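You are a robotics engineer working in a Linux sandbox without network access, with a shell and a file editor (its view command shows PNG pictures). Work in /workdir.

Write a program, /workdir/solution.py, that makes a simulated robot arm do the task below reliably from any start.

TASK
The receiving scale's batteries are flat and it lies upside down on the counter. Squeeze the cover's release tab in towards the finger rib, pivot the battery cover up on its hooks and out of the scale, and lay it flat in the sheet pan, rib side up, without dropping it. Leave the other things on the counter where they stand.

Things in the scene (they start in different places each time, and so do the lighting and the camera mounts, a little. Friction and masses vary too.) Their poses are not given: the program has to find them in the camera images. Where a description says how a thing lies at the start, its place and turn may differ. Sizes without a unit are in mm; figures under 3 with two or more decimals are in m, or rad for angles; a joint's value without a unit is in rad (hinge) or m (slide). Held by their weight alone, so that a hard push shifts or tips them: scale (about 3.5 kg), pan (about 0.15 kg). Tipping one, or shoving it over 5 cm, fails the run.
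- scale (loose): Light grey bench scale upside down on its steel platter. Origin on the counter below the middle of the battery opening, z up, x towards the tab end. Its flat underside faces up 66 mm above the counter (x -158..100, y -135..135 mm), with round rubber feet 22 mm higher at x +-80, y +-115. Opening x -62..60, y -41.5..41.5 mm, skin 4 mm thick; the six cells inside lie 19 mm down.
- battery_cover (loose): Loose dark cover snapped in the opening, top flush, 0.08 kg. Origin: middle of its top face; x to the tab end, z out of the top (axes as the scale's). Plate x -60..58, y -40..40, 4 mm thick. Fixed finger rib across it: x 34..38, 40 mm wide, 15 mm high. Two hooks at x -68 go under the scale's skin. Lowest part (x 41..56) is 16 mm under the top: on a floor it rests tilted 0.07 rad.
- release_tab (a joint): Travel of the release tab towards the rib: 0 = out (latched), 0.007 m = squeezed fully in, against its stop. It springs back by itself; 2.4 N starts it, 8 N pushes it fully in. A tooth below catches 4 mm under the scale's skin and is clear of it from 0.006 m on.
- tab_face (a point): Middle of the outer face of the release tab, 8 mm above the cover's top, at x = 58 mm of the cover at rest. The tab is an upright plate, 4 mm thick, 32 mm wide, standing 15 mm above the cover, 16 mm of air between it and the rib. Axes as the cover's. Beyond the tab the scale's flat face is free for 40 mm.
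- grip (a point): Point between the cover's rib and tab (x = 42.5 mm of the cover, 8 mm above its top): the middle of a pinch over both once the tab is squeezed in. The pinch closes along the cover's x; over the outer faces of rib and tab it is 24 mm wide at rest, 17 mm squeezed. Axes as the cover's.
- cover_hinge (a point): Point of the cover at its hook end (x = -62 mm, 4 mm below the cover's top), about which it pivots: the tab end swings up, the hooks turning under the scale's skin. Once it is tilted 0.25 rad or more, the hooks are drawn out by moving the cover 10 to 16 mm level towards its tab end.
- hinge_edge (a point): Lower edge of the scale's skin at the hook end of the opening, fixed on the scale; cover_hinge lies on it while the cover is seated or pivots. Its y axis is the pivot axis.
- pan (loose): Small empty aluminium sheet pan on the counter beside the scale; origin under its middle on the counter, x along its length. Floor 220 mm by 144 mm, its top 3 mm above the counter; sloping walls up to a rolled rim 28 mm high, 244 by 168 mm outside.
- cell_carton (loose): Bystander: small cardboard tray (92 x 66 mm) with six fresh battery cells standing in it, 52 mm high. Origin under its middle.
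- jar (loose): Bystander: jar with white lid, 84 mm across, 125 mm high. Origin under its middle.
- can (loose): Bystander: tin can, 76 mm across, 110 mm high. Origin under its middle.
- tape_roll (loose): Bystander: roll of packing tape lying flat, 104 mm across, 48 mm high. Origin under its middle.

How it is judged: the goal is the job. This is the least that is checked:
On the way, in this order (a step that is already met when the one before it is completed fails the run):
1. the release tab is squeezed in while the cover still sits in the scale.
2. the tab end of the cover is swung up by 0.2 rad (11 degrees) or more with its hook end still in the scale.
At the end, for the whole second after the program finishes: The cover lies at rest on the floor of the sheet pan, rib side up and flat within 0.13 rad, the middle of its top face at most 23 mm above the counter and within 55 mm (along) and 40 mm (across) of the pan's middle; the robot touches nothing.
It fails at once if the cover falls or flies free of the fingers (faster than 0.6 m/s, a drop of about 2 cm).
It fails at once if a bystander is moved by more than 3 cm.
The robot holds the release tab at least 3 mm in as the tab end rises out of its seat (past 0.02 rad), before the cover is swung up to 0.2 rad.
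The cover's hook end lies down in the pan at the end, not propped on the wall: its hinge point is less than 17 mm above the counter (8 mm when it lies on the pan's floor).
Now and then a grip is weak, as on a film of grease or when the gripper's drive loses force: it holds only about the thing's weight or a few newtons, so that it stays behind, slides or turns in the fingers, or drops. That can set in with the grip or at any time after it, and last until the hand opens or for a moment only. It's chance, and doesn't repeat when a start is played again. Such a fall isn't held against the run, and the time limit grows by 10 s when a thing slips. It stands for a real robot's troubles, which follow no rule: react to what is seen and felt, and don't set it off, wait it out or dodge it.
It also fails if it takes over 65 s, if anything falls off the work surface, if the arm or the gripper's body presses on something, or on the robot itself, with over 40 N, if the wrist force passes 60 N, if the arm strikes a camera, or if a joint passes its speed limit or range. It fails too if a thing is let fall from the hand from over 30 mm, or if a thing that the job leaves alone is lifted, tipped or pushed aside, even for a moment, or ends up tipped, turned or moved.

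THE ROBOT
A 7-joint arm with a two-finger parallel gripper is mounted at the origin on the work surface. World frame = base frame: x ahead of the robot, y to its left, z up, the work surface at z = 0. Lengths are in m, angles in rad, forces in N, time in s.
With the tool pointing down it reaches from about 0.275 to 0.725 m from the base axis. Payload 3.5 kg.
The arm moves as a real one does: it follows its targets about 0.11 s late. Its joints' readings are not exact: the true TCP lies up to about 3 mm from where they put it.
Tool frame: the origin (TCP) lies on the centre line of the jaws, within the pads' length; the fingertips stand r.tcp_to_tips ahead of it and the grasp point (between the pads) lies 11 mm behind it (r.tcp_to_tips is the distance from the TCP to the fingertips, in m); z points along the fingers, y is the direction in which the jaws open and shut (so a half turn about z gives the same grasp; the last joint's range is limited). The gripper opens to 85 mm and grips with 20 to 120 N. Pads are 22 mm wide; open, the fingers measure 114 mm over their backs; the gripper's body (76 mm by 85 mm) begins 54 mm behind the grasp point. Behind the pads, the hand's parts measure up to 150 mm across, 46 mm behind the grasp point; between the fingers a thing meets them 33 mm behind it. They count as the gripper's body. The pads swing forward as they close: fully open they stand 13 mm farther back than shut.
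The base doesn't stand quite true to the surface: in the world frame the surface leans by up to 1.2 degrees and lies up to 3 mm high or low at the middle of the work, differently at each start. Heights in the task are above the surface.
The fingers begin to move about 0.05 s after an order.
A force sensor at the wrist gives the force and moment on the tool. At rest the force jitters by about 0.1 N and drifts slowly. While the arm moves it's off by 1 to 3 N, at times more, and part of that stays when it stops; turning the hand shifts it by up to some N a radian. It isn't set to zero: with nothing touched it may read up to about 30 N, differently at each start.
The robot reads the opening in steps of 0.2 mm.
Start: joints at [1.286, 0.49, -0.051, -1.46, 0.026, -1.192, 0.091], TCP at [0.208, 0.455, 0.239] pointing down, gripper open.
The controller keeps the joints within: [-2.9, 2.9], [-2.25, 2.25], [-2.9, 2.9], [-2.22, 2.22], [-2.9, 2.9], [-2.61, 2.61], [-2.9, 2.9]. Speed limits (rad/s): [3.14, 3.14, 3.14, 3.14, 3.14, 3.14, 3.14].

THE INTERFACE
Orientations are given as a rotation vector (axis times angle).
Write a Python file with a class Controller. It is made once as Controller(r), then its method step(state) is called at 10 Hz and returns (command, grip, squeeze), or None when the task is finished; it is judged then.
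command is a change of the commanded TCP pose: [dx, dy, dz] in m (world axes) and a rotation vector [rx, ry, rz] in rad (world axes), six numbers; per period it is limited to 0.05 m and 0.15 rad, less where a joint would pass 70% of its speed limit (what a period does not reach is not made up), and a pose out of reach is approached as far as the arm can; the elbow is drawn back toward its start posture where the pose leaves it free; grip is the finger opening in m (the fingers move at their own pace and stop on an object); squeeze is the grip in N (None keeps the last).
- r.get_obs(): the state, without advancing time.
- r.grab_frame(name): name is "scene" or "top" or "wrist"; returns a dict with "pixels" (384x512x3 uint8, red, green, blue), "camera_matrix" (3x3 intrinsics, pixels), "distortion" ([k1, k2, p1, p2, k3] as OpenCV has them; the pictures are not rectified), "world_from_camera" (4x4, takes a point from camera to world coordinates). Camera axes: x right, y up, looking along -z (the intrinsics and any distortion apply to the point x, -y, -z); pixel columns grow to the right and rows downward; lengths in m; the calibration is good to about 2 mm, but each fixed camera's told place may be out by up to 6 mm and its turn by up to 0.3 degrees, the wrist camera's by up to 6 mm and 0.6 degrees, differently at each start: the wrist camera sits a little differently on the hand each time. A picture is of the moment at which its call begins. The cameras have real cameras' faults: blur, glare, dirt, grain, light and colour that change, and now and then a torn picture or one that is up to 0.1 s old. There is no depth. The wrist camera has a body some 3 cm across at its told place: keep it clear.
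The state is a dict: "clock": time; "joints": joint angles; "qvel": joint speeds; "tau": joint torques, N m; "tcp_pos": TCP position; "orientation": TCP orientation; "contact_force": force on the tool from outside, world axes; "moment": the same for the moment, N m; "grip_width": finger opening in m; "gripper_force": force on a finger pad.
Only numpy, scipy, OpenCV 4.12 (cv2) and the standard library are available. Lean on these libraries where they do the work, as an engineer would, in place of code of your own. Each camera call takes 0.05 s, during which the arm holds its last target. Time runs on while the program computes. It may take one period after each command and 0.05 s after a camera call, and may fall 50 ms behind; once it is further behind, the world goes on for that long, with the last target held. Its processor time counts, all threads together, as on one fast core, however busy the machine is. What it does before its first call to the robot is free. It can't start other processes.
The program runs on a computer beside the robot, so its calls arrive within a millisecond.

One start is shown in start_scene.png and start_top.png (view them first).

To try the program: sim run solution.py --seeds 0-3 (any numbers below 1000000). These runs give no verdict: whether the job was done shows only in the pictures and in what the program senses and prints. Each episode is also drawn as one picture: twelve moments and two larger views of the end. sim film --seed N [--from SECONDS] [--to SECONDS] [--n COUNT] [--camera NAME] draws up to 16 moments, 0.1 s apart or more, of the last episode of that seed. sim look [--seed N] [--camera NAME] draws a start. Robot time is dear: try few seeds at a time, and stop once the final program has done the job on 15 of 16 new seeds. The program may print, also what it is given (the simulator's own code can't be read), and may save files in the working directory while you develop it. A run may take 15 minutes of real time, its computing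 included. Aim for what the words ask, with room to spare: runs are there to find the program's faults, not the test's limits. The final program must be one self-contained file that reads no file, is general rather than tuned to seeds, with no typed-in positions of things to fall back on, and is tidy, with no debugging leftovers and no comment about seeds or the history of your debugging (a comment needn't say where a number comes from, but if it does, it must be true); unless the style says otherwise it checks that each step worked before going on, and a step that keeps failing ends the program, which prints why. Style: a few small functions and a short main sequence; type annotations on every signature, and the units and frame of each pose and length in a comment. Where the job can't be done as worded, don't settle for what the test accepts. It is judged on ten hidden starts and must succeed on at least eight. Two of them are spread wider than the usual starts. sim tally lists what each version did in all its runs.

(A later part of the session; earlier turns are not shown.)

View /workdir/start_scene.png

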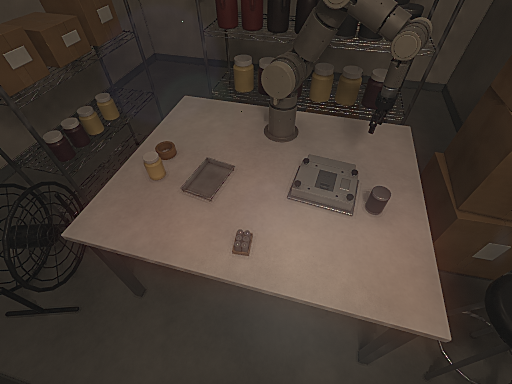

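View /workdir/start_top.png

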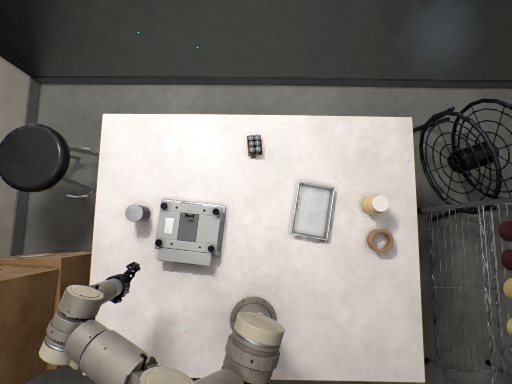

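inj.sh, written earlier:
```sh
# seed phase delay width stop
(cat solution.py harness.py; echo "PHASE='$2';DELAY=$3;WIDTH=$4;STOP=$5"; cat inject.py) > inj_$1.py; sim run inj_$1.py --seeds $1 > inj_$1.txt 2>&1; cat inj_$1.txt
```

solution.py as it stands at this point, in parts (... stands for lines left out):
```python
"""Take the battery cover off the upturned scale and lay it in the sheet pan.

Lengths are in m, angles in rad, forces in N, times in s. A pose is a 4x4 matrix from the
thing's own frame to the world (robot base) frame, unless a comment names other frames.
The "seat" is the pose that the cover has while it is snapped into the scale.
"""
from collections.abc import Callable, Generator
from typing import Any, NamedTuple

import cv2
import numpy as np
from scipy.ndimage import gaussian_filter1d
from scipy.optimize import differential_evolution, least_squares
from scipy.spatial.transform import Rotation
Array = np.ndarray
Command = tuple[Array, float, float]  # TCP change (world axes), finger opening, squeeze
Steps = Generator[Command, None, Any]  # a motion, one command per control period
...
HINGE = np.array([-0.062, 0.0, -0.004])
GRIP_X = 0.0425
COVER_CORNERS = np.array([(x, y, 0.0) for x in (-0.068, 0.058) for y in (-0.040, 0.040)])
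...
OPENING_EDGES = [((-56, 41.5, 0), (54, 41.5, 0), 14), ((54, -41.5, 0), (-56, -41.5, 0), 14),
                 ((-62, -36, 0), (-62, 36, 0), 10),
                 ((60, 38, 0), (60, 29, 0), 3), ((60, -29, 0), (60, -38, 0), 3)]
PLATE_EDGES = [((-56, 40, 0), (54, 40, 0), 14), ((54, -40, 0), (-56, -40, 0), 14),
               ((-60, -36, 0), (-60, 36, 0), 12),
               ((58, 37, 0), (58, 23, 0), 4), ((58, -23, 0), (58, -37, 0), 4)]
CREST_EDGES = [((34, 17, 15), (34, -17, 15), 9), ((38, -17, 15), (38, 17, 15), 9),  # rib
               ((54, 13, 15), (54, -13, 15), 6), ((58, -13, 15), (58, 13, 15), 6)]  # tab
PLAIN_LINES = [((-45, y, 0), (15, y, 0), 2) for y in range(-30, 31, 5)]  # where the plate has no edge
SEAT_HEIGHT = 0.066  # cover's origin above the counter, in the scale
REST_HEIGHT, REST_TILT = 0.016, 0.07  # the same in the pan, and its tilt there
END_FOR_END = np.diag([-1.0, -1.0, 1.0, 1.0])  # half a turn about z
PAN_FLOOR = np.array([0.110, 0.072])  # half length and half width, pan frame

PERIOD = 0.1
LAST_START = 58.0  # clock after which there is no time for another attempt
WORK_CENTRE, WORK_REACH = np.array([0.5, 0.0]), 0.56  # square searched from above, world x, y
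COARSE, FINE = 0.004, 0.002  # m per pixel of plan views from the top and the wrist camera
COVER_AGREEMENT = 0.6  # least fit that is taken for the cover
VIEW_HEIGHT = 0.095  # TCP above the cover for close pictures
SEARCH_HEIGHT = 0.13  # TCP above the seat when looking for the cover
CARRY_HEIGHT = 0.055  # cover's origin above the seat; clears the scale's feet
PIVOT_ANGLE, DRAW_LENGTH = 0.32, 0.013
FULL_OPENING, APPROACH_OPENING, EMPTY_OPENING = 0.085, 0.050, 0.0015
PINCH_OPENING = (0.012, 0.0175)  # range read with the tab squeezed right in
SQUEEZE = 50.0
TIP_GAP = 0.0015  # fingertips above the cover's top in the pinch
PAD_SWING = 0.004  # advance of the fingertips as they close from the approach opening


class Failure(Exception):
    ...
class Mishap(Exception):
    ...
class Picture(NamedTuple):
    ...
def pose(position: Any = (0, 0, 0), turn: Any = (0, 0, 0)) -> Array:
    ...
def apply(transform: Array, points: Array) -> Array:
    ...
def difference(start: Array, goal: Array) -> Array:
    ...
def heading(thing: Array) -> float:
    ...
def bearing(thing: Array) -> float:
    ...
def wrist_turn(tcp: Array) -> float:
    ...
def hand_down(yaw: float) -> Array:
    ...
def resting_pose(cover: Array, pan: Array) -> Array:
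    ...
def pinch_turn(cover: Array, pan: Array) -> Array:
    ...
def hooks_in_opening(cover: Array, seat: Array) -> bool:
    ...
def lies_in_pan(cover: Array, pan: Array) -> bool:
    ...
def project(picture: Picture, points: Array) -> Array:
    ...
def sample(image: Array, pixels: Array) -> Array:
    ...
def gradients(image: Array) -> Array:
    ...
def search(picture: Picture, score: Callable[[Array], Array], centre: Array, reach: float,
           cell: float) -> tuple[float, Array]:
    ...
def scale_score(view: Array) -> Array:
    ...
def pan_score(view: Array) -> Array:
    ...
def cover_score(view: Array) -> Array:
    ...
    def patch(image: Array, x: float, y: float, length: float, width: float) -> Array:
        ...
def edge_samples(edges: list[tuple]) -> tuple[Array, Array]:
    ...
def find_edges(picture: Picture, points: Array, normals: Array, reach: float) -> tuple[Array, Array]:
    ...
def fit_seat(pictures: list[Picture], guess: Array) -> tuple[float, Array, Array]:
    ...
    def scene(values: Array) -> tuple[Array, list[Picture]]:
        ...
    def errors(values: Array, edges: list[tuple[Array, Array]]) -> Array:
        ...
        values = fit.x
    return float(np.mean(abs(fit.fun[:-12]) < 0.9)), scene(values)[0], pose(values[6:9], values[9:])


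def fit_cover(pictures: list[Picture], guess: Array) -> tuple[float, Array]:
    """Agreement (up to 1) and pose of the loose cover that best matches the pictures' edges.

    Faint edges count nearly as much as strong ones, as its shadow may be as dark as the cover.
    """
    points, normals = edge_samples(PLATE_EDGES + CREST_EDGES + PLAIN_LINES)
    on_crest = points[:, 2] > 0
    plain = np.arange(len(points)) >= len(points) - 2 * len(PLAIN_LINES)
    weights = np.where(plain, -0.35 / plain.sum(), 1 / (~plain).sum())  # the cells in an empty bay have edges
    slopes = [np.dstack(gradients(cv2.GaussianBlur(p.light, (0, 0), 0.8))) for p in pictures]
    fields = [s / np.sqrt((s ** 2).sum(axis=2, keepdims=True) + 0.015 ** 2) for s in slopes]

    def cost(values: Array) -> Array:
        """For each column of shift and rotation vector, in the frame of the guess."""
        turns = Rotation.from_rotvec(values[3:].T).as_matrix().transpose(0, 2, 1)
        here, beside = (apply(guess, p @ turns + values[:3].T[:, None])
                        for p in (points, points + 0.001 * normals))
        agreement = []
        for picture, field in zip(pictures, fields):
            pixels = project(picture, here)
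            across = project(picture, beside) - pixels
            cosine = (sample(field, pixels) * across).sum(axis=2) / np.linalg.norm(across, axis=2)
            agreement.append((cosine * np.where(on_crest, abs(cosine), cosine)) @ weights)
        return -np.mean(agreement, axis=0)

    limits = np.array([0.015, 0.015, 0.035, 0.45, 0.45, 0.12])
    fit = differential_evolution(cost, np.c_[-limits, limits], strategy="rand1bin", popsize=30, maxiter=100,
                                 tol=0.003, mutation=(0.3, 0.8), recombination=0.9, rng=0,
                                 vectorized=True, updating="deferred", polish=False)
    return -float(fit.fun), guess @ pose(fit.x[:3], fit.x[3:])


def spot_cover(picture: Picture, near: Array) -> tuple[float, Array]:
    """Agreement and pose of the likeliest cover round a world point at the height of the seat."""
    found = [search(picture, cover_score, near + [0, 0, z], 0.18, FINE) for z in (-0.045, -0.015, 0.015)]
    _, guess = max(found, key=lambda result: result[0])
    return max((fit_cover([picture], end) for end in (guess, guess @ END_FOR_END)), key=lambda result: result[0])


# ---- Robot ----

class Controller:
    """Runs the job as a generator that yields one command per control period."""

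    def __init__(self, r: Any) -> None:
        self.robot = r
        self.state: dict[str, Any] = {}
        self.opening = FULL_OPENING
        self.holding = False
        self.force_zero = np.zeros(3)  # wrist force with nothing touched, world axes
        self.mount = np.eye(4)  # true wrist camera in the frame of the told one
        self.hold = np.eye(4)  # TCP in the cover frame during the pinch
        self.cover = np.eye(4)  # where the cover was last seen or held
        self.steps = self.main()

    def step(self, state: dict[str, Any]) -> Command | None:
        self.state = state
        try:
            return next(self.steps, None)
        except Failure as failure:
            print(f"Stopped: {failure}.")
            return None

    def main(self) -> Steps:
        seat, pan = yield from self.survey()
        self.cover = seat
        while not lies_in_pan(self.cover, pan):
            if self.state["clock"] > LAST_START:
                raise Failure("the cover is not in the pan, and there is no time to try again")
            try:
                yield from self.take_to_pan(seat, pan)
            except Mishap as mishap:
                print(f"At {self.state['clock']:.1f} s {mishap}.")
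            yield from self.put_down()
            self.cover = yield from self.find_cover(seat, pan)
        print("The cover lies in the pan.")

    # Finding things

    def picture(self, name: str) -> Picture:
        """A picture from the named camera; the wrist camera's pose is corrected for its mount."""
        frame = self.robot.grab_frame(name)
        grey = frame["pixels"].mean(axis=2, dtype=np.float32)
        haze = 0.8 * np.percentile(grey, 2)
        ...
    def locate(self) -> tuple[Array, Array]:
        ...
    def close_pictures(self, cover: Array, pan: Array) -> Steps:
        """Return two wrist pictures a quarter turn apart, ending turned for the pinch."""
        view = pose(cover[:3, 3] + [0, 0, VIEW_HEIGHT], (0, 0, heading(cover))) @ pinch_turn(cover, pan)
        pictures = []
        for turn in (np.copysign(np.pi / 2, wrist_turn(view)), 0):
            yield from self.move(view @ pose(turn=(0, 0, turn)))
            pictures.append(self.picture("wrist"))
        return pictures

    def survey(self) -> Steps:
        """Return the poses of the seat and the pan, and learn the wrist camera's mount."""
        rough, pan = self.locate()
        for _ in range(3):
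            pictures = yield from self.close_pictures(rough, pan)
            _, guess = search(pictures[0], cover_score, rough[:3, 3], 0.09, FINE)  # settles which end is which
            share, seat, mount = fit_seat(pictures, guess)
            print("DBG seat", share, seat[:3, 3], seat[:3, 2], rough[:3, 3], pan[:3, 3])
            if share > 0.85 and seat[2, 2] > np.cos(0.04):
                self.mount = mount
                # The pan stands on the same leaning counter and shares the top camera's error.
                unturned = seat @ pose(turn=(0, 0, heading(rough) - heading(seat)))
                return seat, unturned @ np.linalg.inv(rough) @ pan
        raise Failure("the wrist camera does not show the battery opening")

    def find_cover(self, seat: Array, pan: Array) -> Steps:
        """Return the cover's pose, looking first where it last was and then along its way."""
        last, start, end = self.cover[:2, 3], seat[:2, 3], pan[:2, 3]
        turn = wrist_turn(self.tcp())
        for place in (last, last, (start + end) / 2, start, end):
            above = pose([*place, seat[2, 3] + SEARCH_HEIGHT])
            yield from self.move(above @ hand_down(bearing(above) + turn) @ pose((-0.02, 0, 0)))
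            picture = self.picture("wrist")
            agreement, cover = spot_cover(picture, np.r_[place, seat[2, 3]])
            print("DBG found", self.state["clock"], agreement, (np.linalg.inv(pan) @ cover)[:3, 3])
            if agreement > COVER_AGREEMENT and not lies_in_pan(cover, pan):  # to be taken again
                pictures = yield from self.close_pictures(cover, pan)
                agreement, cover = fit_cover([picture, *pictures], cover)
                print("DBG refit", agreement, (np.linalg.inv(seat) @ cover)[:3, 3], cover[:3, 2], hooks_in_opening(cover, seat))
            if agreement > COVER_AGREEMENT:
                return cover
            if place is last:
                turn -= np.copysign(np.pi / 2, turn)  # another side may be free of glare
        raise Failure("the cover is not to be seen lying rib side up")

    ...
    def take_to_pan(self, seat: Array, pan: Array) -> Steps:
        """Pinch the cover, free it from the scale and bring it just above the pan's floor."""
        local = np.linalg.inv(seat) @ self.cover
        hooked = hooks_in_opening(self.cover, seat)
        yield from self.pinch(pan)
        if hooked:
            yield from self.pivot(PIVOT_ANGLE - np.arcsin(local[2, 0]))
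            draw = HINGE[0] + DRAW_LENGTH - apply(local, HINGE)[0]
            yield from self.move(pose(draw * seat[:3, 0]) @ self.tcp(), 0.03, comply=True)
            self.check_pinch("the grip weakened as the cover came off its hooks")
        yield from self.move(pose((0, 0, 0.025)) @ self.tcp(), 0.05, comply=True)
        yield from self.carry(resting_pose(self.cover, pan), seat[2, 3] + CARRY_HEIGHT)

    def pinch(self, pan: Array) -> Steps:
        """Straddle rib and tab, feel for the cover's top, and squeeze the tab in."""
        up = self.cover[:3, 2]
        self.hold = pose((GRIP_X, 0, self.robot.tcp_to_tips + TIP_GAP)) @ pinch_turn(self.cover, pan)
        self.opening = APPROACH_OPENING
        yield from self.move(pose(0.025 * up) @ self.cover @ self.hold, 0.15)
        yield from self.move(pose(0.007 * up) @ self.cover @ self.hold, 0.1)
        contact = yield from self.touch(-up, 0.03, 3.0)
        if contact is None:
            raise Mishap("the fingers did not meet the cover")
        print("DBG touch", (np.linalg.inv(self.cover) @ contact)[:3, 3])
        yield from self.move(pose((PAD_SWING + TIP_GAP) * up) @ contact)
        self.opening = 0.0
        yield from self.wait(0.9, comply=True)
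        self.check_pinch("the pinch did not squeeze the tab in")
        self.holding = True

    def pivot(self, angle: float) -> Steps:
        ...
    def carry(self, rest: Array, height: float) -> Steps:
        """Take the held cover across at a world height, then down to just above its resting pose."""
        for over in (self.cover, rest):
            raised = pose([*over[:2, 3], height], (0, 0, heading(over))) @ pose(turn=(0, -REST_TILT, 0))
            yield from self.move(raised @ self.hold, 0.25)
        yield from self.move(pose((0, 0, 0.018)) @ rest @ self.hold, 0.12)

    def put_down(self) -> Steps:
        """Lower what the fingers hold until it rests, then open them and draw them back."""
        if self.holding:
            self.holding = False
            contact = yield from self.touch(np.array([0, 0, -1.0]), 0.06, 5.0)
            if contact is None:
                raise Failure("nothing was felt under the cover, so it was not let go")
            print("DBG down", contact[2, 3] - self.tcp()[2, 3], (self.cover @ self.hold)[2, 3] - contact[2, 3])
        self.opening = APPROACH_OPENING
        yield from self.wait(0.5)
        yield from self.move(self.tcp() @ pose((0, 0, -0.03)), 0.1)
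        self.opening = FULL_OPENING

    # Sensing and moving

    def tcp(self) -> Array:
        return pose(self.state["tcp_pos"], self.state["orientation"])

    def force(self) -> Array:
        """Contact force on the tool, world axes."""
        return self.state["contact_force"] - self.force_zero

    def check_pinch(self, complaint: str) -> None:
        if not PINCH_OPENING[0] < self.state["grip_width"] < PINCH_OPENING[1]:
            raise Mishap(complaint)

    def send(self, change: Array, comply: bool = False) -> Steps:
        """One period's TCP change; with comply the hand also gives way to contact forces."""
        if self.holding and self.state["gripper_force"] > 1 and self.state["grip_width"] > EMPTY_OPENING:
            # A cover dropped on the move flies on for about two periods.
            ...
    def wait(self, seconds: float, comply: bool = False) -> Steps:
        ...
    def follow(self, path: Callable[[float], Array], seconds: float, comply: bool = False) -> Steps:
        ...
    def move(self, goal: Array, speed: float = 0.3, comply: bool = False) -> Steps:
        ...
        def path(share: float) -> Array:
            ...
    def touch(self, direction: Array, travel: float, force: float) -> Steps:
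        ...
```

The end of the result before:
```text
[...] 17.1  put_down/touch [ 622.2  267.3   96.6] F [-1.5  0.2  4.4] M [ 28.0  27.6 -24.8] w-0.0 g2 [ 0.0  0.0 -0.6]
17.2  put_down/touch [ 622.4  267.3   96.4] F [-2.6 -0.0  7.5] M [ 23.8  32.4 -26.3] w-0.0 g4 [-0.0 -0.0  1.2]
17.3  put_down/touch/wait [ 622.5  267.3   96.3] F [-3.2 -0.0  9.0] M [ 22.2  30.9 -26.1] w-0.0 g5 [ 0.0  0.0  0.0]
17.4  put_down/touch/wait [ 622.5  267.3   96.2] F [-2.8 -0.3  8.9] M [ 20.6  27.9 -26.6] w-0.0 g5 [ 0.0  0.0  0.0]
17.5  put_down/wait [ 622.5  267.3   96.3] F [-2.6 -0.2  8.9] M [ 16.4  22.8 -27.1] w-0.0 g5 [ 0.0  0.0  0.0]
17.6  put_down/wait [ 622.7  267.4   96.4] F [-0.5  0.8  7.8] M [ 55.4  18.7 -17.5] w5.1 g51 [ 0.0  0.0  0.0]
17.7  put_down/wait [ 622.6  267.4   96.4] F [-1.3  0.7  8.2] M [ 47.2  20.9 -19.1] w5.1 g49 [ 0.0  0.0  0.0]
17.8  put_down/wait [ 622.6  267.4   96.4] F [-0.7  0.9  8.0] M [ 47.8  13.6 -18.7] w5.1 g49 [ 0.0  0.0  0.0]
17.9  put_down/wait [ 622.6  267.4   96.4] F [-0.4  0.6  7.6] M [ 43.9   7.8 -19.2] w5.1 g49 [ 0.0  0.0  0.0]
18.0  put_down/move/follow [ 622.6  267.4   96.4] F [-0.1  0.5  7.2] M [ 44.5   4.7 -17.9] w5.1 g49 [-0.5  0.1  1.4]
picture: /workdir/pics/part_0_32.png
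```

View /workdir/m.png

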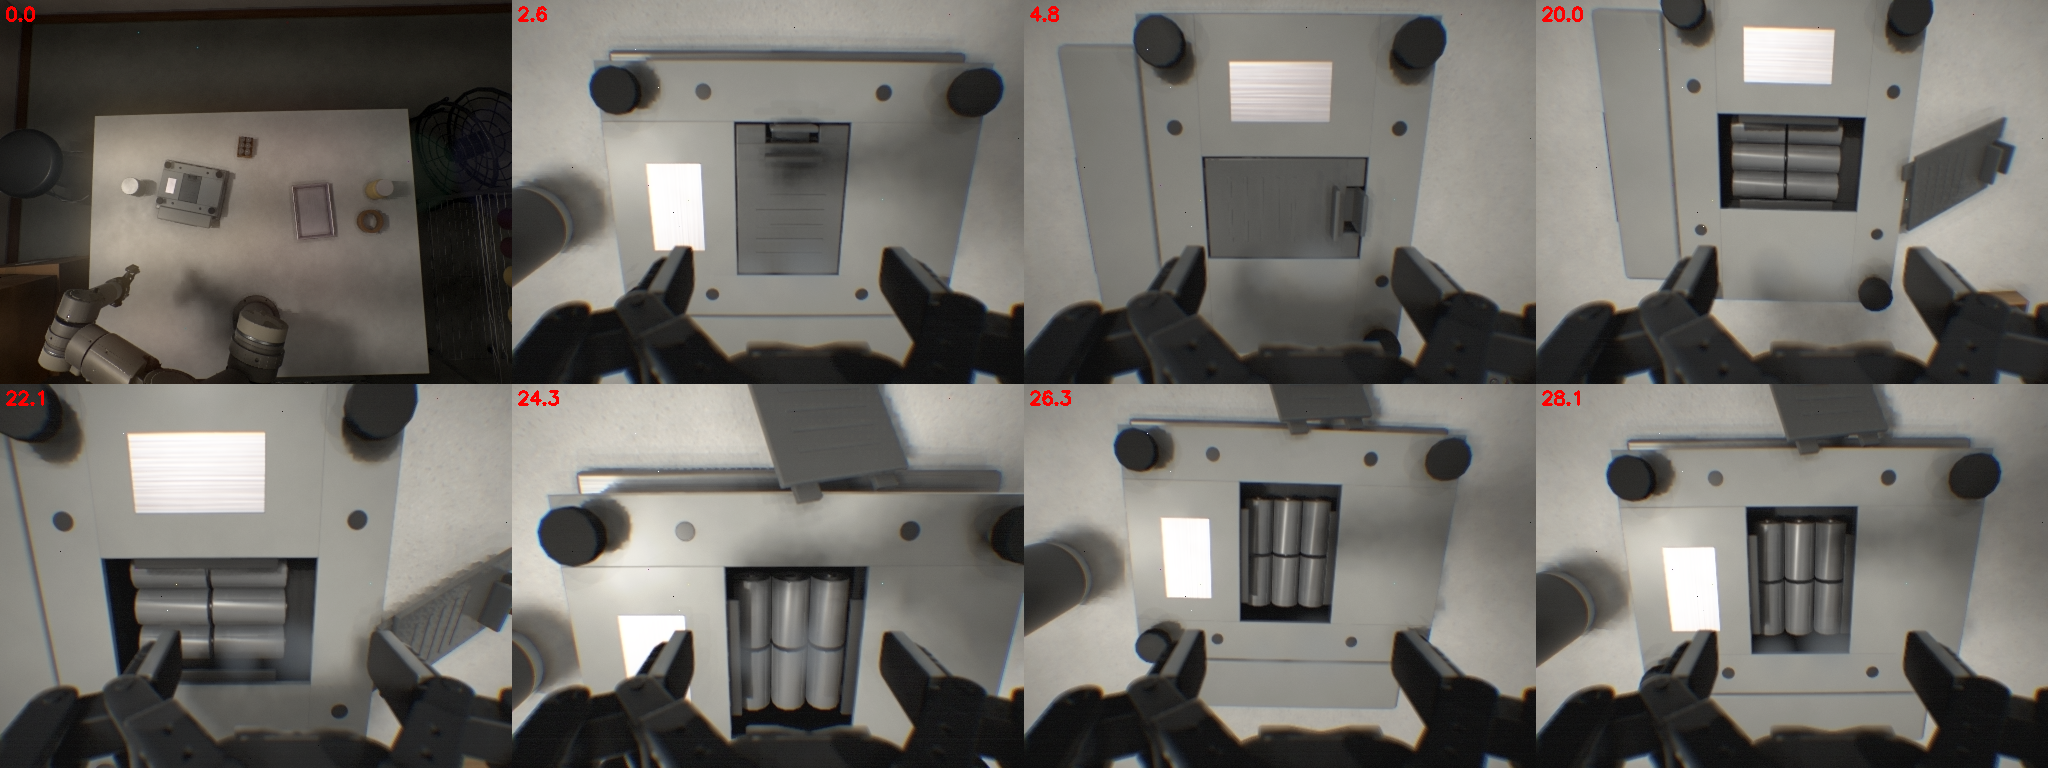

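```bash
cd /workdir; python3 - <<'E'
s=open('solution.py').read()
def rep(a,b):
    global s
    assert s.count(a)==1,a
    s=s.replace(a,b)
a=s.index('        if self.holding:\n            self.holding = False\n            contact'); b=s.index('        yield from self.move(self.tcp() @ pose((0, 0, -0.03)), 0.1)')
s=s[:a]+'''        if self.holding:
            yield from self.attempt(self.lower())
        self.holding = False
        if self.state["grip_width"] > EMPTY_OPENING:  # shut fingers could wedge between rib and tab
            self.opening = APPROACH_OPENING
            yield from self.wait(0.5)
'''+s[b:]
rep('''    def put_down(self)''','''    def lower(self) -> Steps:
        """Lower the held cover until it is felt to rest on something."""
        contact = yield from self.touch(np.array([0, 0, -1.0]), 0.06, 5.0)
        if contact is None:
            raise Failure("nothing was felt under the cover, so it was not let go")

    def put_down(self)''')
rep('''            try:
                yield from self.take_to_pan(seat, pan)
            except Mishap as mishap:
                print(f"At {self.state['clock']:.1f} s {mishap}.")
''','''            yield from self.attempt(self.take_to_pan(seat, pan))
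''')
rep('''    # Finding things
''','''    def attempt(self, steps: Steps) -> Steps:
        """Run a motion; a mishap cuts it short and is reported."""
        try:
            yield from steps
        except Mishap as mishap:
            print(f"At {self.state['clock']:.1f} s {mishap}.")

    # Finding things
''')
rep('''        view = pose(cover[:3, 3] + [0, 0, VIEW_HEIGHT], (0, 0, heading(cover))) @ pinch_turn(cover, pan)
''','''        height = max(cover[2, 3], SEAT_HEIGHT) + VIEW_HEIGHT  # world z
        view = pose([*cover[:2, 3], height], (0, 0, heading(cover))) @ pinch_turn(cover, pan)
''')
rep("# TCP above the cover for close pictures","# TCP above the cover, or at least the scale, for close pictures")
open('solution.py','w').write(s)
E
bash inj.sh 32 pivot 2.9 0.034 0; bash inj.sh 33 lower 0.3 0.034 0; bash inj.sh 34 carry 1.55 0.034 0
```

```text
seed 32: ran (47.02 s, 2.77 s of it while the program computed)
  peaks (forces smoothed over 0.04 s; joint_speed as a share of its limit): {'wrist_N': 10.9, 'joint_speed': 0.4}
  printed:
    log 215320.14
    DBG top 0.689057469367981 0.042729295790195465
    DBG seat 1.0 [0.5781 0.2761 0.0684] [-0.0006  0.0019  1.    ] [0.5811 0.2854 0.066 ] [ 0.4695 -0.258   0.    ]
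    DBG touch [0.0415 0.0007 0.0045]
    inject 13.9417 [0.6187 0.2679 0.1111]
    At 14.4 s the grip weakened as the cover came off its hooks.
    At 14.7 s the cover slipped from the fingers.
    DBG found 16.8417 0.8804971201654164 [-0.1402 -0.5392  0.0778]
    DBG refit 0.8446716852893347 [0.0015 0.0004 0.0056] [-0.1042  0.0483  0.9934] True
    DBG touch [0.0428 0.0009 0.0043]
    DBG found 44.8333 0.8343648591616236 [0.0041 0.0013 0.0125]
    The cover lies in the pan.
seed 32 drawn, picture: /workdir/pics/film_25_32.png
1 run
seed 33: ran (25.94 s, 1.04 s of it while the program computed)
  peaks (forces smoothed over 0.04 s; joint_speed as a share of its limit): {'wrist_N': 10.22, 'joint_speed': 0.37}
  printed:
    log 215371.38
    DBG top 0.8911051750183105 0.050527554005384445
    DBG seat 1.0 [0.5389 0.2635 0.0622] [0.0153 0.0013 0.9999] [0.5397 0.2647 0.066 ] [ 0.596 -0.152  0.   ]
    DBG touch [0.0416 0.0005 0.0075]
    inject 20.2667 [ 0.6354 -0.1536  0.04  ]
    DBG found 23.9667 0.8541618619276848 [ 0.0035 -0.0015  0.0166]
    The cover lies in the pan.
seed 33 drawn, picture: /workdir/pics/film_26_33.png
1 run
seed 34: ran (47.38 s, 2.42 s of it while the program computed)
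  peaks (forces smoothed over 0.04 s; joint_speed as a share of its limit): {'wrist_N': 13.45, 'joint_speed': 0.39}
  printed:
    log 215401.43
    DBG top 0.9078419804573059 0.043016765266656876
    DBG seat 1.0 [ 0.4189 -0.2153  0.0622] [ 0.0069 -0.0058  1.    ] [ 0.418  -0.2236  0.066 ] [0.4329 0.2445 0.    ]
    DBG touch [0.0423 0.0004 0.0061]
    inject 18.2417 [ 0.4697 -0.1055  0.1299]
    At 19.0 s the cover slipped from the fingers.
    DBG found 21.3417 0.7684268511857316 [0.0503 0.2602 0.0247]
    DBG refit 0.700269114604378 [ 0.0471  0.2033 -0.0493] [ 0.0387 -0.0624  0.9973] False
    DBG touch [0.0418 0.0001 0.0041]
    DBG found 45.2583 0.8118765293581479 [ 0.0077 -0.0054  0.0225]
    The cover lies in the pan.
seed 34 drawn, picture: /workdir/pics/film_27_34.png
1 run
```

```bash
cd /workdir; sed -i '/print("DBG/d; s/LAST_START = 58.0/LAST_START = 52.0/' solution.py; python3 - <<'E'
s=open('solution.py').read()
def rep(a,b):
    global s
    assert s.count(a)==1,a
    s=s.replace(a,b)
rep('''    weights = np.where(plain, -0.35 / plain.sum(), 1 / (~plain).sum())  # the cells in an empty bay have edges
''','''    weights = np.where(plain, -0.35 / plain.sum(), 1 / (~plain).sum())
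''')
rep('''    Faint edges count nearly as much as strong ones, as its shadow may be as dark as the cover.
''','''    Faint edges count nearly as much as strong ones, as its shadow may be as dark as the cover.
    Edges on the plate count against it, which tells it from the cells in the open scale.
''')
rep('''    found = [search(picture, cover_score, near + [0, 0, z], 0.18, FINE) for z in (-0.045, -0.015, 0.015)]
    _, guess = max(found, key=lambda result: result[0])
    return max((fit_cover([picture], end) for end in (guess, guess @ END_FOR_END)), key=lambda result: result[0])
''','''    heights = (-0.045, -0.015, 0.015)  # from lying on the counter to lying on the scale
    found = [search(picture, cover_score, near + [0, 0, z], 0.18, FINE) for z in heights]
    _, guess = max(found, key=itemgetter(0))
    return max((fit_cover([picture], end) for end in (guess, guess @ END_FOR_END)), key=itemgetter(0))
''')
rep("from typing import","from operator import itemgetter\nfrom typing import")
rep('''            _, guess = search(pictures[0], cover_score, rough[:3, 3], 0.09, FINE)  # settles which end is which
''','''            _, guess = search(pictures[0], cover_score, rough[:3, 3], 0.09, FINE)  # finds the tab end
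''')
rep('''        contact = yield from self.touch(np.array([0, 0, -1.0]), 0.06, 5.0)''','''        contact = yield from self.touch(np.array([0, 0, -1.0]), travel=0.06, force=5.0)''')
rep("self.touch(-up, 0.03, 3.0)","self.touch(-up, travel=0.03, force=3.0)")
rep('''        up = self.cover[:3, 2]
''','''        up = self.cover[:3, 2]  # out of the cover's top, world axes
''')
rep('''        local = np.linalg.inv(seat) @ self.cover
        hooked''','''        local = np.linalg.inv(seat) @ self.cover  # in the seat's frame
        hooked''')
rep('''            draw = HINGE[0] + DRAW_LENGTH - apply(local, HINGE)[0]
''','''            draw = HINGE[0] + DRAW_LENGTH - apply(local, HINGE)[0]  # still to go along the seat's x
''')
rep('''pan[:2, 3]
        turn =''','''pan[:2, 3]  # world x, y
        turn =''')
rep('''PIVOT_ANGLE, DRAW_LENGTH = 0.32, 0.013
FULL_OPENING, APPROACH_OPENING, EMPTY_OPENING = 0.085, 0.050, 0.0015
''','''PIVOT_ANGLE, DRAW_LENGTH = 0.32, 0.013  # tilt, then level move along the seat's x, to free the hooks
FULL_OPENING, APPROACH_OPENING, EMPTY_OPENING = 0.085, 0.050, 0.0015  # between the fingers
''')
rep('''    def tcp(self) -> Array:
''','''    def tcp(self) -> Array:
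        """The TCP's measured pose."""
''')
rep('''    def check_pinch(self, complaint: str) -> None:
''','''    def check_pinch(self, complaint: str) -> None:
        """Raise a mishap unless the fingers hold the tab squeezed right in."""
''')
open('solution.py','w').write(s)
E
awk 'length>110{print FILENAME":"NR": "length}' solution.py; wc -l solution.py; sed -n '/^class Controller/,$p' solution.py; sim run solution.py --seeds 100-105
```

```text
541 solution.py
class Controller:
    """Runs the job as a generator that yields one command per control period."""

    def __init__(self, r: Any) -> None:
        self.robot = r
        self.state: dict[str, Any] = {}
        self.opening = FULL_OPENING
        self.holding = False
        self.force_zero = np.zeros(3)  # wrist force with nothing touched, world axes
        self.mount = np.eye(4)  # true wrist camera in the frame of the told one
        self.hold = np.eye(4)  # TCP in the cover frame during the pinch
        self.cover = np.eye(4)  # where the cover was last seen or held
        self.steps = self.main()

    def step(self, state: dict[str, Any]) -> Command | None:
        self.state = state
        try:
            return next(self.steps, None)
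        except Failure as failure:
            print(f"Stopped: {failure}.")
            return None

    def main(self) -> Steps:
        seat, pan = yield from self.survey()
        self.cover = seat
        while not lies_in_pan(self.cover, pan):
            if self.state["clock"] > LAST_START:
                raise Failure("the cover is not in the pan, and there is no time to try again")
            yield from self.attempt(self.take_to_pan(seat, pan))
            yield from self.put_down()
            self.cover = yield from self.find_cover(seat, pan)
        print("The cover lies in the pan.")

    def attempt(self, steps: Steps) -> Steps:
        """Run a motion; a mishap cuts it short and is reported."""
        try:
            yield from steps
        except Mishap as mishap:
            print(f"At {self.state['clock']:.1f} s {mishap}.")

    # Finding things

    def picture(self, name: str) -> Picture:
        """A picture from the named camera; the wrist camera's pose is corrected for its mount."""
        frame = self.robot.grab_frame(name)
        grey = frame["pixels"].mean(axis=2, dtype=np.float32)
        haze = 0.8 * np.percentile(grey, 2)
        grey = cv2.undistort(np.maximum(grey - haze, 0), frame["camera_matrix"], frame["distortion"])
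        camera = frame["world_from_camera"] @ (self.mount if name == "wrist" else np.eye(4))
        return Picture(np.log(cv2.GaussianBlur(grey, (0, 0), 0.5) + 8), frame["camera_matrix"], camera)

    def locate(self) -> tuple[Array, Array]:
        """Rough, level poses of the seat and the pan from the top camera."""
        for _ in range(4):
            top = self.picture("top")
            # Each is searched at the mean world height of the features that show it.
            scale_match, seat = search(top, scale_score, np.r_[WORK_CENTRE, 0.075], WORK_REACH, COARSE)
            pan_match, pan = search(top, pan_score, np.r_[WORK_CENTRE, 0.020], WORK_REACH, COARSE)
            if scale_match > 0.5 and pan_match > 0.013:
                seat[2, 3], pan[2, 3] = SEAT_HEIGHT, 0.0
                return seat, pan
        raise Failure("the top camera does not show both the scale and the pan")

    def close_pictures(self, cover: Array, pan: Array) -> Steps:
        """Return two wrist pictures a quarter turn apart, ending turned for the pinch."""
        height = max(cover[2, 3], SEAT_HEIGHT) + VIEW_HEIGHT  # world z
        view = pose([*cover[:2, 3], height], (0, 0, heading(cover))) @ pinch_turn(cover, pan)
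        pictures = []
        for turn in (np.copysign(np.pi / 2, wrist_turn(view)), 0):
            yield from self.move(view @ pose(turn=(0, 0, turn)))
            pictures.append(self.picture("wrist"))
        return pictures

    def survey(self) -> Steps:
        """Return the poses of the seat and the pan, and learn the wrist camera's mount."""
        rough, pan = self.locate()
        for _ in range(3):
            pictures = yield from self.close_pictures(rough, pan)
            _, guess = search(pictures[0], cover_score, rough[:3, 3], 0.09, FINE)  # finds the tab end
            share, seat, mount = fit_seat(pictures, guess)
            if share > 0.85 and seat[2, 2] > np.cos(0.04):
                self.mount = mount
                # The pan stands on the same leaning counter and shares the top camera's error.
                unturned = seat @ pose(turn=(0, 0, heading(rough) - heading(seat)))
                return seat, unturned @ np.linalg.inv(rough) @ pan
        raise Failure("the wrist camera does not show the battery opening")

    def find_cover(self, seat: Array, pan: Array) -> Steps:
        """Return the cover's pose, looking first where it last was and then along its way."""
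        last, start, end = self.cover[:2, 3], seat[:2, 3], pan[:2, 3]  # world x, y
        turn = wrist_turn(self.tcp())
        for place in (last, last, (start + end) / 2, start, end):
            above = pose([*place, seat[2, 3] + SEARCH_HEIGHT])
            yield from self.move(above @ hand_down(bearing(above) + turn) @ pose((-0.02, 0, 0)))
            picture = self.picture("wrist")
            agreement, cover = spot_cover(picture, np.r_[place, seat[2, 3]])
            if agreement > COVER_AGREEMENT and not lies_in_pan(cover, pan):  # to be taken again
                pictures = yield from self.close_pictures(cover, pan)
                agreement, cover = fit_cover([picture, *pictures], cover)
            if agreement > COVER_AGREEMENT:
                return cover
            if place is last:
                turn -= np.copysign(np.pi / 2, turn)  # another side may be free of glare
        raise Failure("the cover is not to be seen lying rib side up")

    # Handling the cover

    def take_to_pan(self, seat: Array, pan: Array) -> Steps:
        """Pinch the cover, free it from the scale and bring it just above the pan's floor."""
        local = np.linalg.inv(seat) @ self.cover  # in the seat's frame
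        hooked = hooks_in_opening(self.cover, seat)
        yield from self.pinch(pan)
        if hooked:
            yield from self.pivot(PIVOT_ANGLE - np.arcsin(local[2, 0]))
            draw = HINGE[0] + DRAW_LENGTH - apply(local, HINGE)[0]  # still to go along the seat's x
            yield from self.move(pose(draw * seat[:3, 0]) @ self.tcp(), 0.03, comply=True)
            self.check_pinch("the grip weakened as the cover came off its hooks")
        yield from self.move(pose((0, 0, 0.025)) @ self.tcp(), 0.05, comply=True)
        yield from self.carry(resting_pose(self.cover, pan), seat[2, 3] + CARRY_HEIGHT)

    def pinch(self, pan: Array) -> Steps:
        """Straddle rib and tab, feel for the cover's top, and squeeze the tab in."""
        up = self.cover[:3, 2]  # out of the cover's top, world axes
        self.hold = pose((GRIP_X, 0, self.robot.tcp_to_tips + TIP_GAP)) @ pinch_turn(self.cover, pan)
        self.opening = APPROACH_OPENING
        yield from self.move(pose(0.025 * up) @ self.cover @ self.hold, 0.15)
        yield from self.move(pose(0.007 * up) @ self.cover @ self.hold, 0.1)
        contact = yield from self.touch(-up, travel=0.03, force=3.0)
        if contact is None:
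            raise Mishap("the fingers did not meet the cover")
        yield from self.move(pose((PAD_SWING + TIP_GAP) * up) @ contact)
        self.opening = 0.0
        yield from self.wait(0.9, comply=True)
        self.check_pinch("the pinch did not squeeze the tab in")
        self.holding = True

    def pivot(self, angle: float) -> Steps:
        """Swing the held cover's tab end up about its hinge."""
        from_hinge = pose(-HINGE) @ self.hold  # TCP in a frame at the hinge, with the cover's axes
        hinge = self.tcp() @ np.linalg.inv(from_hinge)
        yield from self.follow(lambda share: hinge @ pose(turn=(0, -share * angle, 0)) @ from_hinge,
                               1.8, comply=True)

    def carry(self, rest: Array, height: float) -> Steps:
        """Take the held cover across at a world height, then down to just above its resting pose."""
        for over in (self.cover, rest):
            raised = pose([*over[:2, 3], height], (0, 0, heading(over))) @ pose(turn=(0, -REST_TILT, 0))
            yield from self.move(raised @ self.hold, 0.25)
        yield from self.move(pose((0, 0, 0.018)) @ rest @ self.hold, 0.12)

    def lower(self) -> Steps:
        """Lower the held cover until it is felt to rest on something."""
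        contact = yield from self.touch(np.array([0, 0, -1.0]), travel=0.06, force=5.0)
        if contact is None:
            raise Failure("nothing was felt under the cover, so it was not let go")

    def put_down(self) -> Steps:
        """Lower what the fingers hold until it rests, then open them and draw them back."""
        if self.holding:
            yield from self.attempt(self.lower())
        self.holding = False
        if self.state["grip_width"] > EMPTY_OPENING:  # shut fingers could wedge between rib and tab
            self.opening = APPROACH_OPENING
            yield from self.wait(0.5)
        yield from self.move(self.tcp() @ pose((0, 0, -0.03)), 0.1)
        self.opening = FULL_OPENING

    # Sensing and moving

    def tcp(self) -> Array:
        """The TCP's measured pose."""
        return pose(self.state["tcp_pos"], self.state["orientation"])

    def force(self) -> Array:
        """Contact force on the tool, world axes."""
        return self.state["contact_force"] - self.force_zero

    def check_pinch(self, complaint: str) -> None:
        """Raise a mishap unless the fingers hold the tab squeezed right in."""
        if not PINCH_OPENING[0] < self.state["grip_width"] < PINCH_OPENING[1]:
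            raise Mishap(complaint)

    def send(self, change: Array, comply: bool = False) -> Steps:
        """One period's TCP change; with comply the hand also gives way to contact forces."""
        if self.holding and self.state["gripper_force"] > 1 and self.state["grip_width"] > EMPTY_OPENING:
            # A cover dropped on the move flies on for about two periods.
            self.cover = pose([*(2 * change[:2]), 0]) @ self.tcp() @ np.linalg.inv(self.hold)
        if self.holding and self.state["grip_width"] < EMPTY_OPENING:
            self.holding = False
            raise Mishap("the cover slipped from the fingers")
        if comply:
            force = self.force()
            if np.linalg.norm(force) > 25:
                raise Mishap("the cover is stuck")
            change = change + np.r_[3e-5 * (force - np.clip(force, -2.5, 2.5)), 0, 0, 0]  # m per N
        yield change, self.opening, SQUEEZE

    def wait(self, seconds: float, comply: bool = False) -> Steps:
        for _ in range(round(seconds / PERIOD)):
            yield from self.send(np.zeros(6), comply)

    def follow(self, path: Callable[[float], Array], seconds: float, comply: bool = False) -> Steps:
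        """Take the TCP smoothly along the poses path(0) .. path(1), and let it settle."""
        shares = (1 - np.cos(np.linspace(0, np.pi, int(seconds / PERIOD) + 2))) / 2
        for before, after in zip(shares, shares[1:]):
            yield from self.send(difference(path(before), path(after)), comply)
        yield from self.wait(0.3, comply)

    def move(self, goal: Array, speed: float = 0.3, comply: bool = False) -> Steps:
        """Straight move at a mean speed in m/s; the hand turns the way that its last joint can."""
        start = self.tcp()
        yaw = np.array([0, 0, bearing(goal) - bearing(start) + wrist_turn(goal) - wrist_turn(start)])
        shift, tilt = goal[:3, 3] - start[:3, 3], difference(start, pose(turn=-yaw) @ goal)[3:]

        def path(share: float) -> Array:
            tilted = pose(turn=share * tilt) @ pose(-start[:3, 3]) @ start
            return pose(start[:3, 3] + share * shift, share * yaw) @ tilted

        seconds = max(0.4 + np.linalg.norm(shift) / speed, 0.1 + np.linalg.norm(yaw + tilt) / 0.9)
        yield from self.follow(path, seconds, comply)

    def touch(self, direction: Array, travel: float, force: float) -> Steps:
        """Creep along a unit world direction; return the TCP pose where the force is met, or None."""
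        stride = 0.0006  # per period
        self.force_zero = self.state["contact_force"].copy()
        for _ in range(int(travel / stride)):
            yield from self.send(np.r_[stride * direction, 0, 0, 0])
            if -self.force() @ direction > force:
                contact = self.tcp()
                yield from self.send(np.r_[-2 * stride * direction, 0, 0, 0])  # the arm lags its target
                yield from self.wait(0.2)
                return contact
        return None
seed 100: ran (29.55 s, 1.25 s of it while the program computed)
  peaks (forces smoothed over 0.04 s; joint_speed as a share of its limit): {'wrist_N': 8.6, 'joint_speed': 0.41}
  printed:
    The cover lies in the pan.
seed 101: ran (28.15 s, 1.35 s of it while the program computed)
  peaks (forces smoothed over 0.04 s; joint_speed as a share of its limit): {'wrist_N': 9.79, 'joint_speed': 0.4}
  printed:
    The cover lies in the pan.
seed 102: ran (28.09 s, 1.29 s of it while the program computed)
  peaks (forces smoothed over 0.04 s; joint_speed as a share of its limit): {'wrist_N': 9.04, 'joint_speed': 0.4}
  printed:
    The cover lies in the pan.
seed 103: ran (28.22 s, 1.32 s of it while the program computed)
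  peaks (forces smoothed over 0.04 s; joint_speed as a share of its limit): {'wrist_N': 8.78, 'joint_speed': 0.41}
  printed:
    The cover lies in the pan.
seed 104: ran (29.35 s, 1.25 s of it while the program computed)
  peaks (forces smoothed over 0.04 s; joint_speed as a share of its limit): {'wrist_N': 9.73, 'joint_speed': 0.45}
  printed:
    The cover lies in the pan.
seed 105: ran (28.58 s, 0.98 s of it while the program computed)
  peaks (forces smoothed over 0.04 s; joint_speed as a share of its limit): {'wrist_N': 9.17, 'joint_speed': 0.37}
  printed:
    The cover lies in the pan.
seed 100 drawn, picture: /workdir/pics/film_33_100.png
seed 101 drawn, picture: /workdir/pics/film_33_101.png
seed 102 drawn, picture: /workdir/pics/film_33_102.png
seed 103 drawn, picture: /workdir/pics/film_33_103.png
seed 104 drawn, picture: /workdir/pics/film_33_104.png
seed 105 drawn, picture: /workdir/pics/film_33_105.png
6 run
```

```bash
cd /workdir; for s in 6 41 106-113; do sim run solution.py --seeds $s | grep -v 'printed:'; done
```

```text
seed 6: ran (29.86 s, 1.06 s of it while the program computed)
  peaks (forces smoothed over 0.04 s; joint_speed as a share of its limit): {'wrist_N': 10.16, 'joint_speed': 0.38}
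    The cover lies in the pan.
seed 6 drawn, picture: /workdir/pics/film_34_6.png
1 run
seed 41: ran (31.61 s, 1.11 s of it while the program computed)
  peaks (forces smoothed over 0.04 s; joint_speed as a share of its limit): {'wrist_N': 15.82, 'joint_speed': 0.37}
    The cover lies in the pan.
seed 41 drawn, picture: /workdir/pics/film_35_41.png
1 run
seed 106: ran (29.17 s, 1.17 s of it while the program computed)
  peaks (forces smoothed over 0.04 s; joint_speed as a share of its limit): {'wrist_N': 11.02, 'joint_speed': 0.4}
    The cover lies in the pan.
seed 107: ran (28.23 s, 1.13 s of it while the program computed)
  peaks (forces smoothed over 0.04 s; joint_speed as a share of its limit): {'wrist_N': 10.87, 'joint_speed': 0.38}
    The cover lies in the pan.
seed 108: ran (28.6 s, 1.1 s of it while the program computed)
  peaks (forces smoothed over 0.04 s; joint_speed as a share of its limit): {'wrist_N': 8.32, 'joint_speed': 0.38}
    The cover lies in the pan.
seed 109: ran (27.82 s, 1.32 s of it while the program computed)
  peaks (forces smoothed over 0.04 s; joint_speed as a share of its limit): {'wrist_N': 10.41, 'joint_speed': 0.36}
    The cover lies in the pan.
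seed 110: ran (28.28 s, 1.08 s of it while the program computed)
  peaks (forces smoothed over 0.04 s; joint_speed as a share of its limit): {'wrist_N': 9.02, 'joint_speed': 0.39}
    The cover lies in the pan.
seed 111: ran (30.39 s, 1.19 s of it while the program computed)
  peaks (forces smoothed over 0.04 s; joint_speed as a share of its limit): {'wrist_N': 13.83, 'joint_speed': 0.43}
    The cover lies in the pan.
seed 112: ran (30.27 s, 1.18 s of it while the program computed)
  peaks (forces smoothed over 0.04 s; joint_speed as a share of its limit): {'wrist_N': 10.86, 'joint_speed': 0.45}
    The cover lies in the pan.
seed 113: ran (28.49 s, 1.19 s of it while the program computed)
  peaks (forces smoothed over 0.04 s; joint_speed as a share of its limit): {'wrist_N': 14.45, 'joint_speed': 0.37}
    The cover lies in the pan.
seed 106 drawn, picture: /workdir/pics/film_43_106.png
seed 107 drawn, picture: /workdir/pics/film_43_107.png
seed 108 drawn, picture: /workdir/pics/film_43_108.png
seed 109 drawn, picture: /workdir/pics/film_43_109.png
seed 110 drawn, picture: /workdir/pics/film_43_110.png
seed 111 drawn, picture: /workdir/pics/film_43_111.png
seed 112 drawn, picture: /workdir/pics/film_43_112.png
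seed 113 drawn, picture: /workdir/pics/film_43_113.png
8 run
```

```bash
cd /workdir; python3 -c "
import cv2,glob,numpy as np
P=sorted(glob.glob('pics/film_33_*')+glob.glob('pics/film_3[45]_*')+glob.glob('pics/film_43_*'))
o=[]
for p in P:
    m=cv2.imread(p)[675:]; a=m[:330,100:500]; b=cv2.resize(m[120:340,700:1100],(400,220))
    o.append(cv2.putText(np.vstack([a,b]),p[10:-4],(5,320),0,.8,(0,0,255),2))
cv2.imwrite('m.png',cv2.resize(np.vstack([np.hstack(o[i:i+6]+[o[0]*0]*(6-len(o[i:i+6]))) for i in (0,6,12)]),None,fx=.8,fy=.8,interpolation=cv2.INTER_AREA)); print(len(P))"; sim film --seed 41 --from 9.5 --to 18 --n 12 --camera wrist; sim tally
```

View /workdir/m.png

```text
16
picture: /workdir/pics/part_1_41.png
versions 1-9: 16 runs
version 10, inj_25.py: 1 runs, on seeds 25; peak wrist force 9 N, highest fall 61 mm, largest shift of a thing to be left alone 0 mm
version 11, inj_26.py: 1 runs, on seeds 26; peak wrist force 12 N, highest fall 18 mm, largest shift of a thing to be left alone 0 mm
version 12, inj_27.py: 1 runs, on seeds 27; peak wrist force 12 N, highest fall 0 mm, largest shift of a thing to be left alone 0 mm
version 13, inj_28.py: 1 runs, on seeds 28; peak wrist force 12 N, highest fall 15 mm, largest shift of a thing to be left alone 0 mm
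version 14, inj_30.py: 1 runs, on seeds 30; peak wrist force 10 N, highest fall 75 mm, largest shift of a thing to be left alone 0 mm
version 15, inj_31.py: 1 runs, on seeds 31; peak wrist force 11 N, highest fall 2 mm, largest shift of a thing to be left alone 0 mm
version 16, inj_32.py: 1 runs, on seeds 32; peak wrist force 10 N, highest fall 11 mm, largest shift of a thing to be left alone 0 mm
version 17, inj_18.py: 1 runs, on seeds 18; peak wrist force 18 N, highest fall 86 mm, largest shift of a thing to be left alone 0 mm
version 18, inj_32.py: 1 runs, on seeds 32; peak wrist force 11 N, highest fall 3 mm, largest shift of a thing to be left alone 0 mm
version 19, inj_33.py: 1 runs, on seeds 33; peak wrist force 10 N, highest fall 3 mm, largest shift of a thing to be left alone 0 mm
version 20, inj_34.py: 1 runs, on seeds 34; peak wrist force 13 N, highest fall 38 mm, largest shift of a thing to be left alone 0 mm
version 21, solution.py as it stands: 16 runs, on seeds 6,41,100-113; peak wrist force 16 N, highest fall 0 mm, largest shift of a thing to be left alone 0 mm
```

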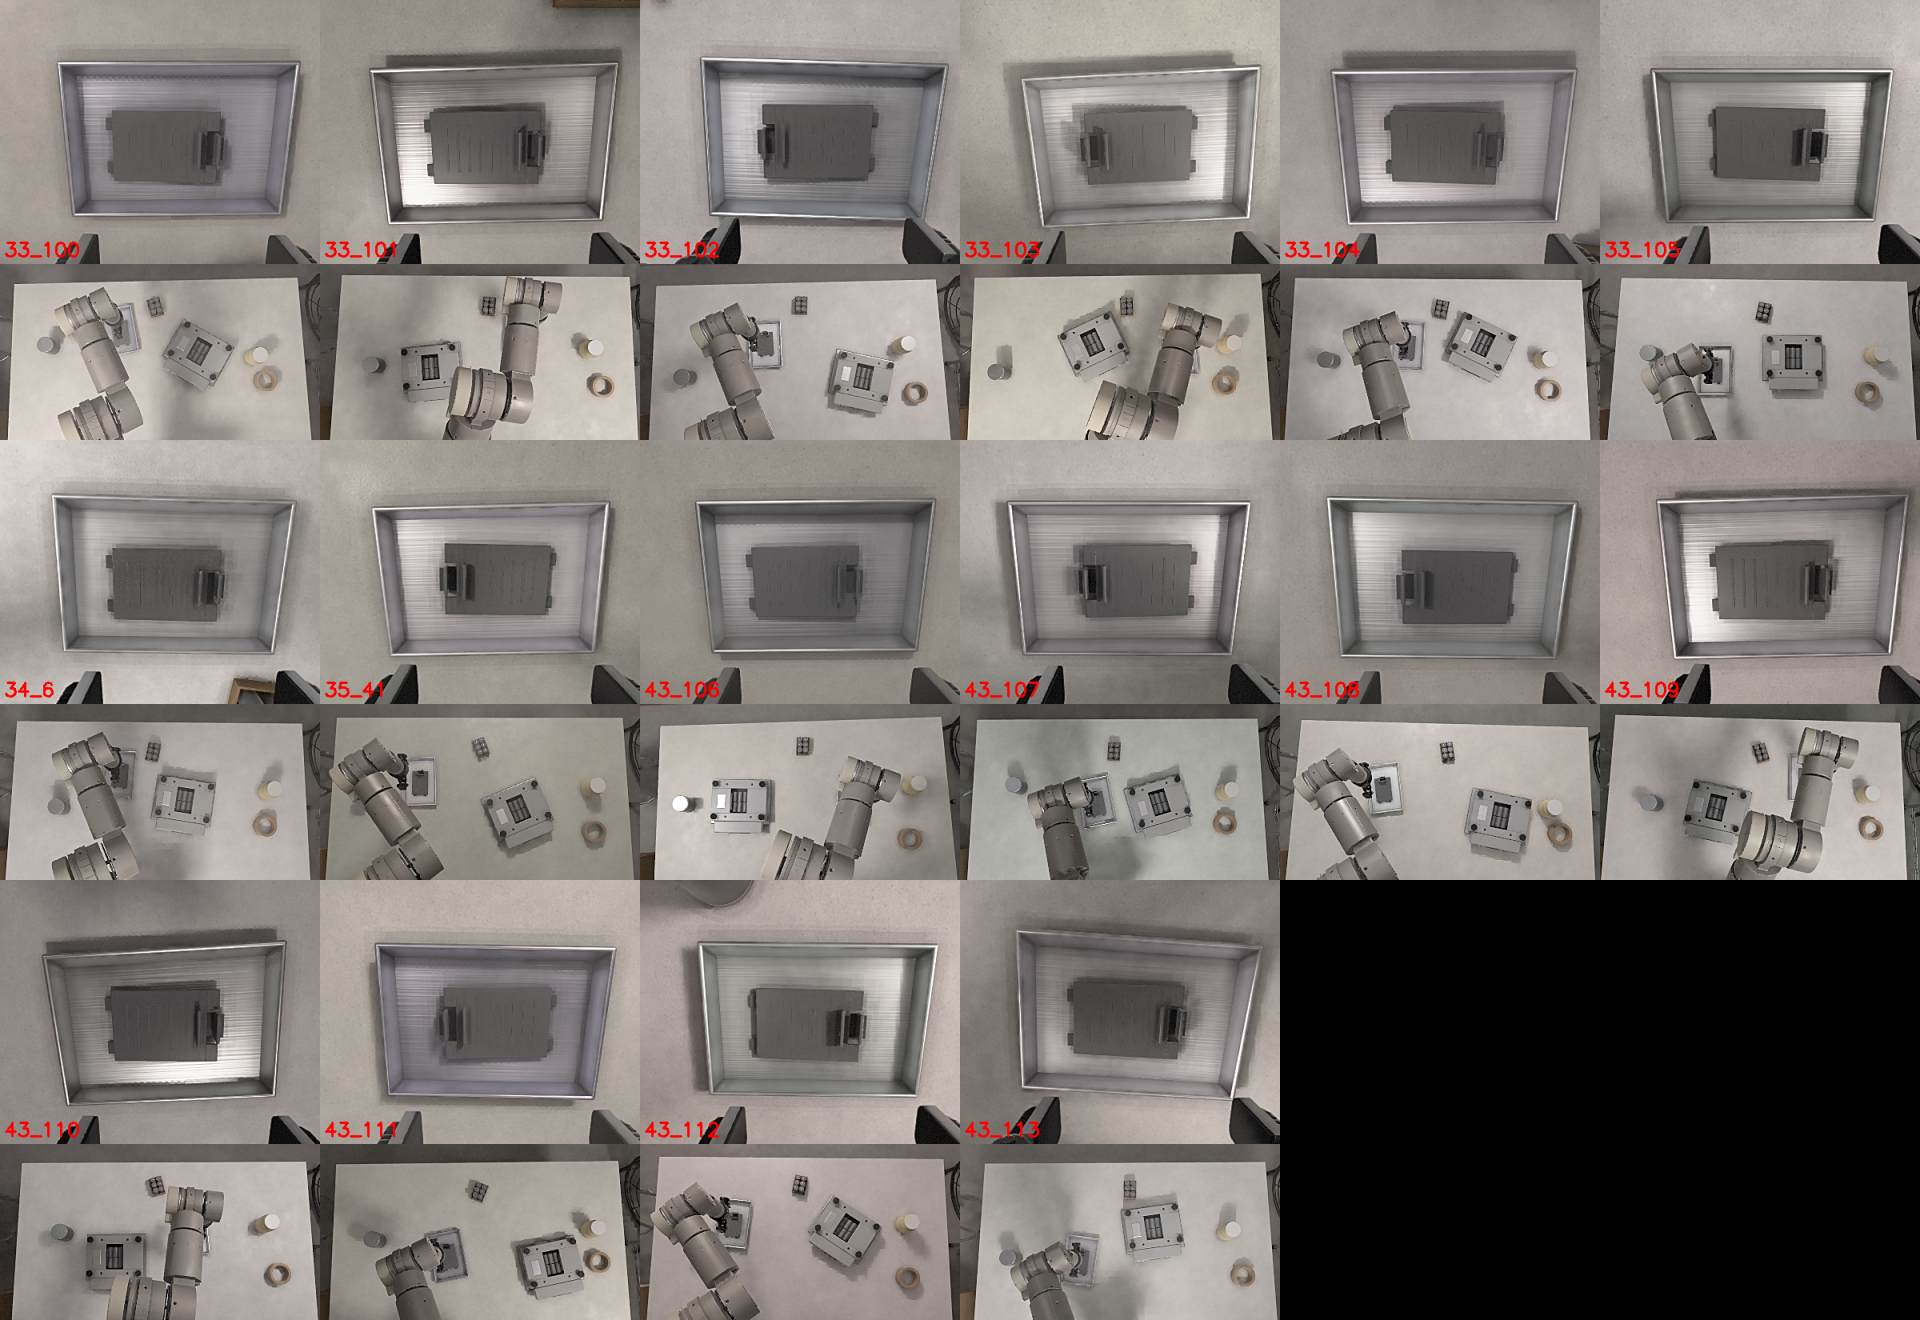

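View /workdir/pics/part_1_41.png

```bash
cd /workdir; mkdir -p dev; mv t[0-9]*.py probe*.py inj* base.py ctl.py v2.py dev.py harness.py show.py m.png m2.png d tops dev/; rm -rf __pycache__; grep -nE 'DBG|seed|open\(' solution.py; ls; sim tally | tail -1
```

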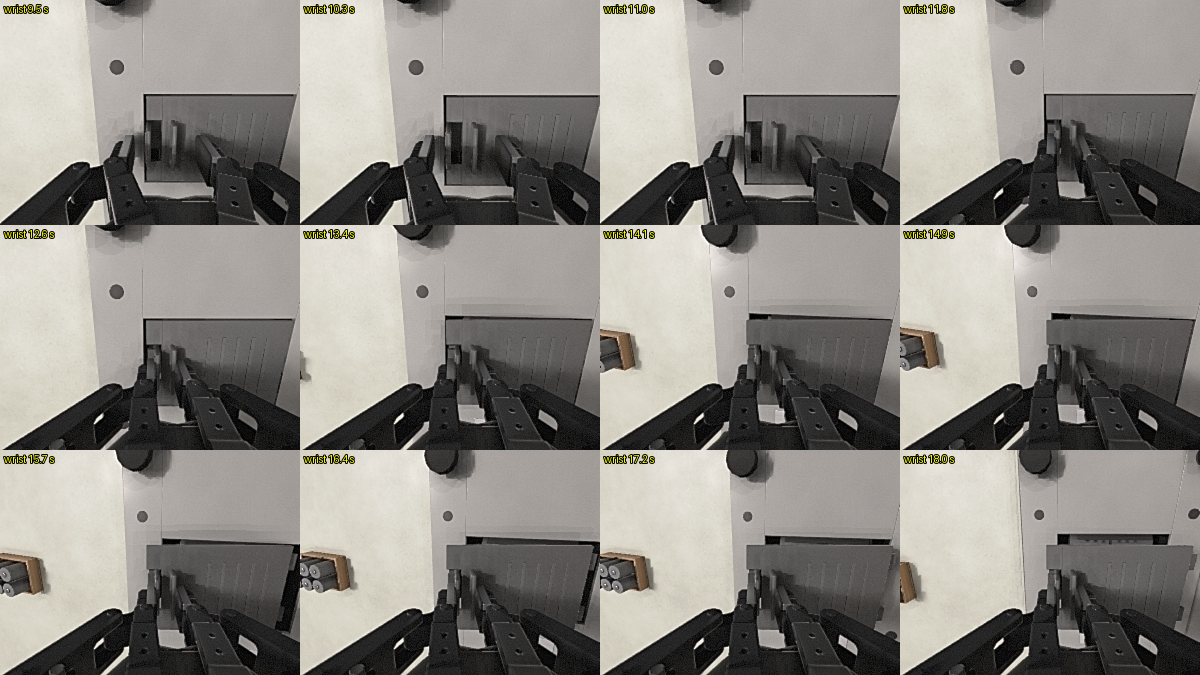

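```text
dev
pics
solution.py
start_scene.png
start_top.png
version 21, solution.py as it stands: 16 runs, on seeds 6,41,100-113; peak wrist force 16 N, highest fall 0 mm, largest shift of a thing to be left alone 0 mm
```

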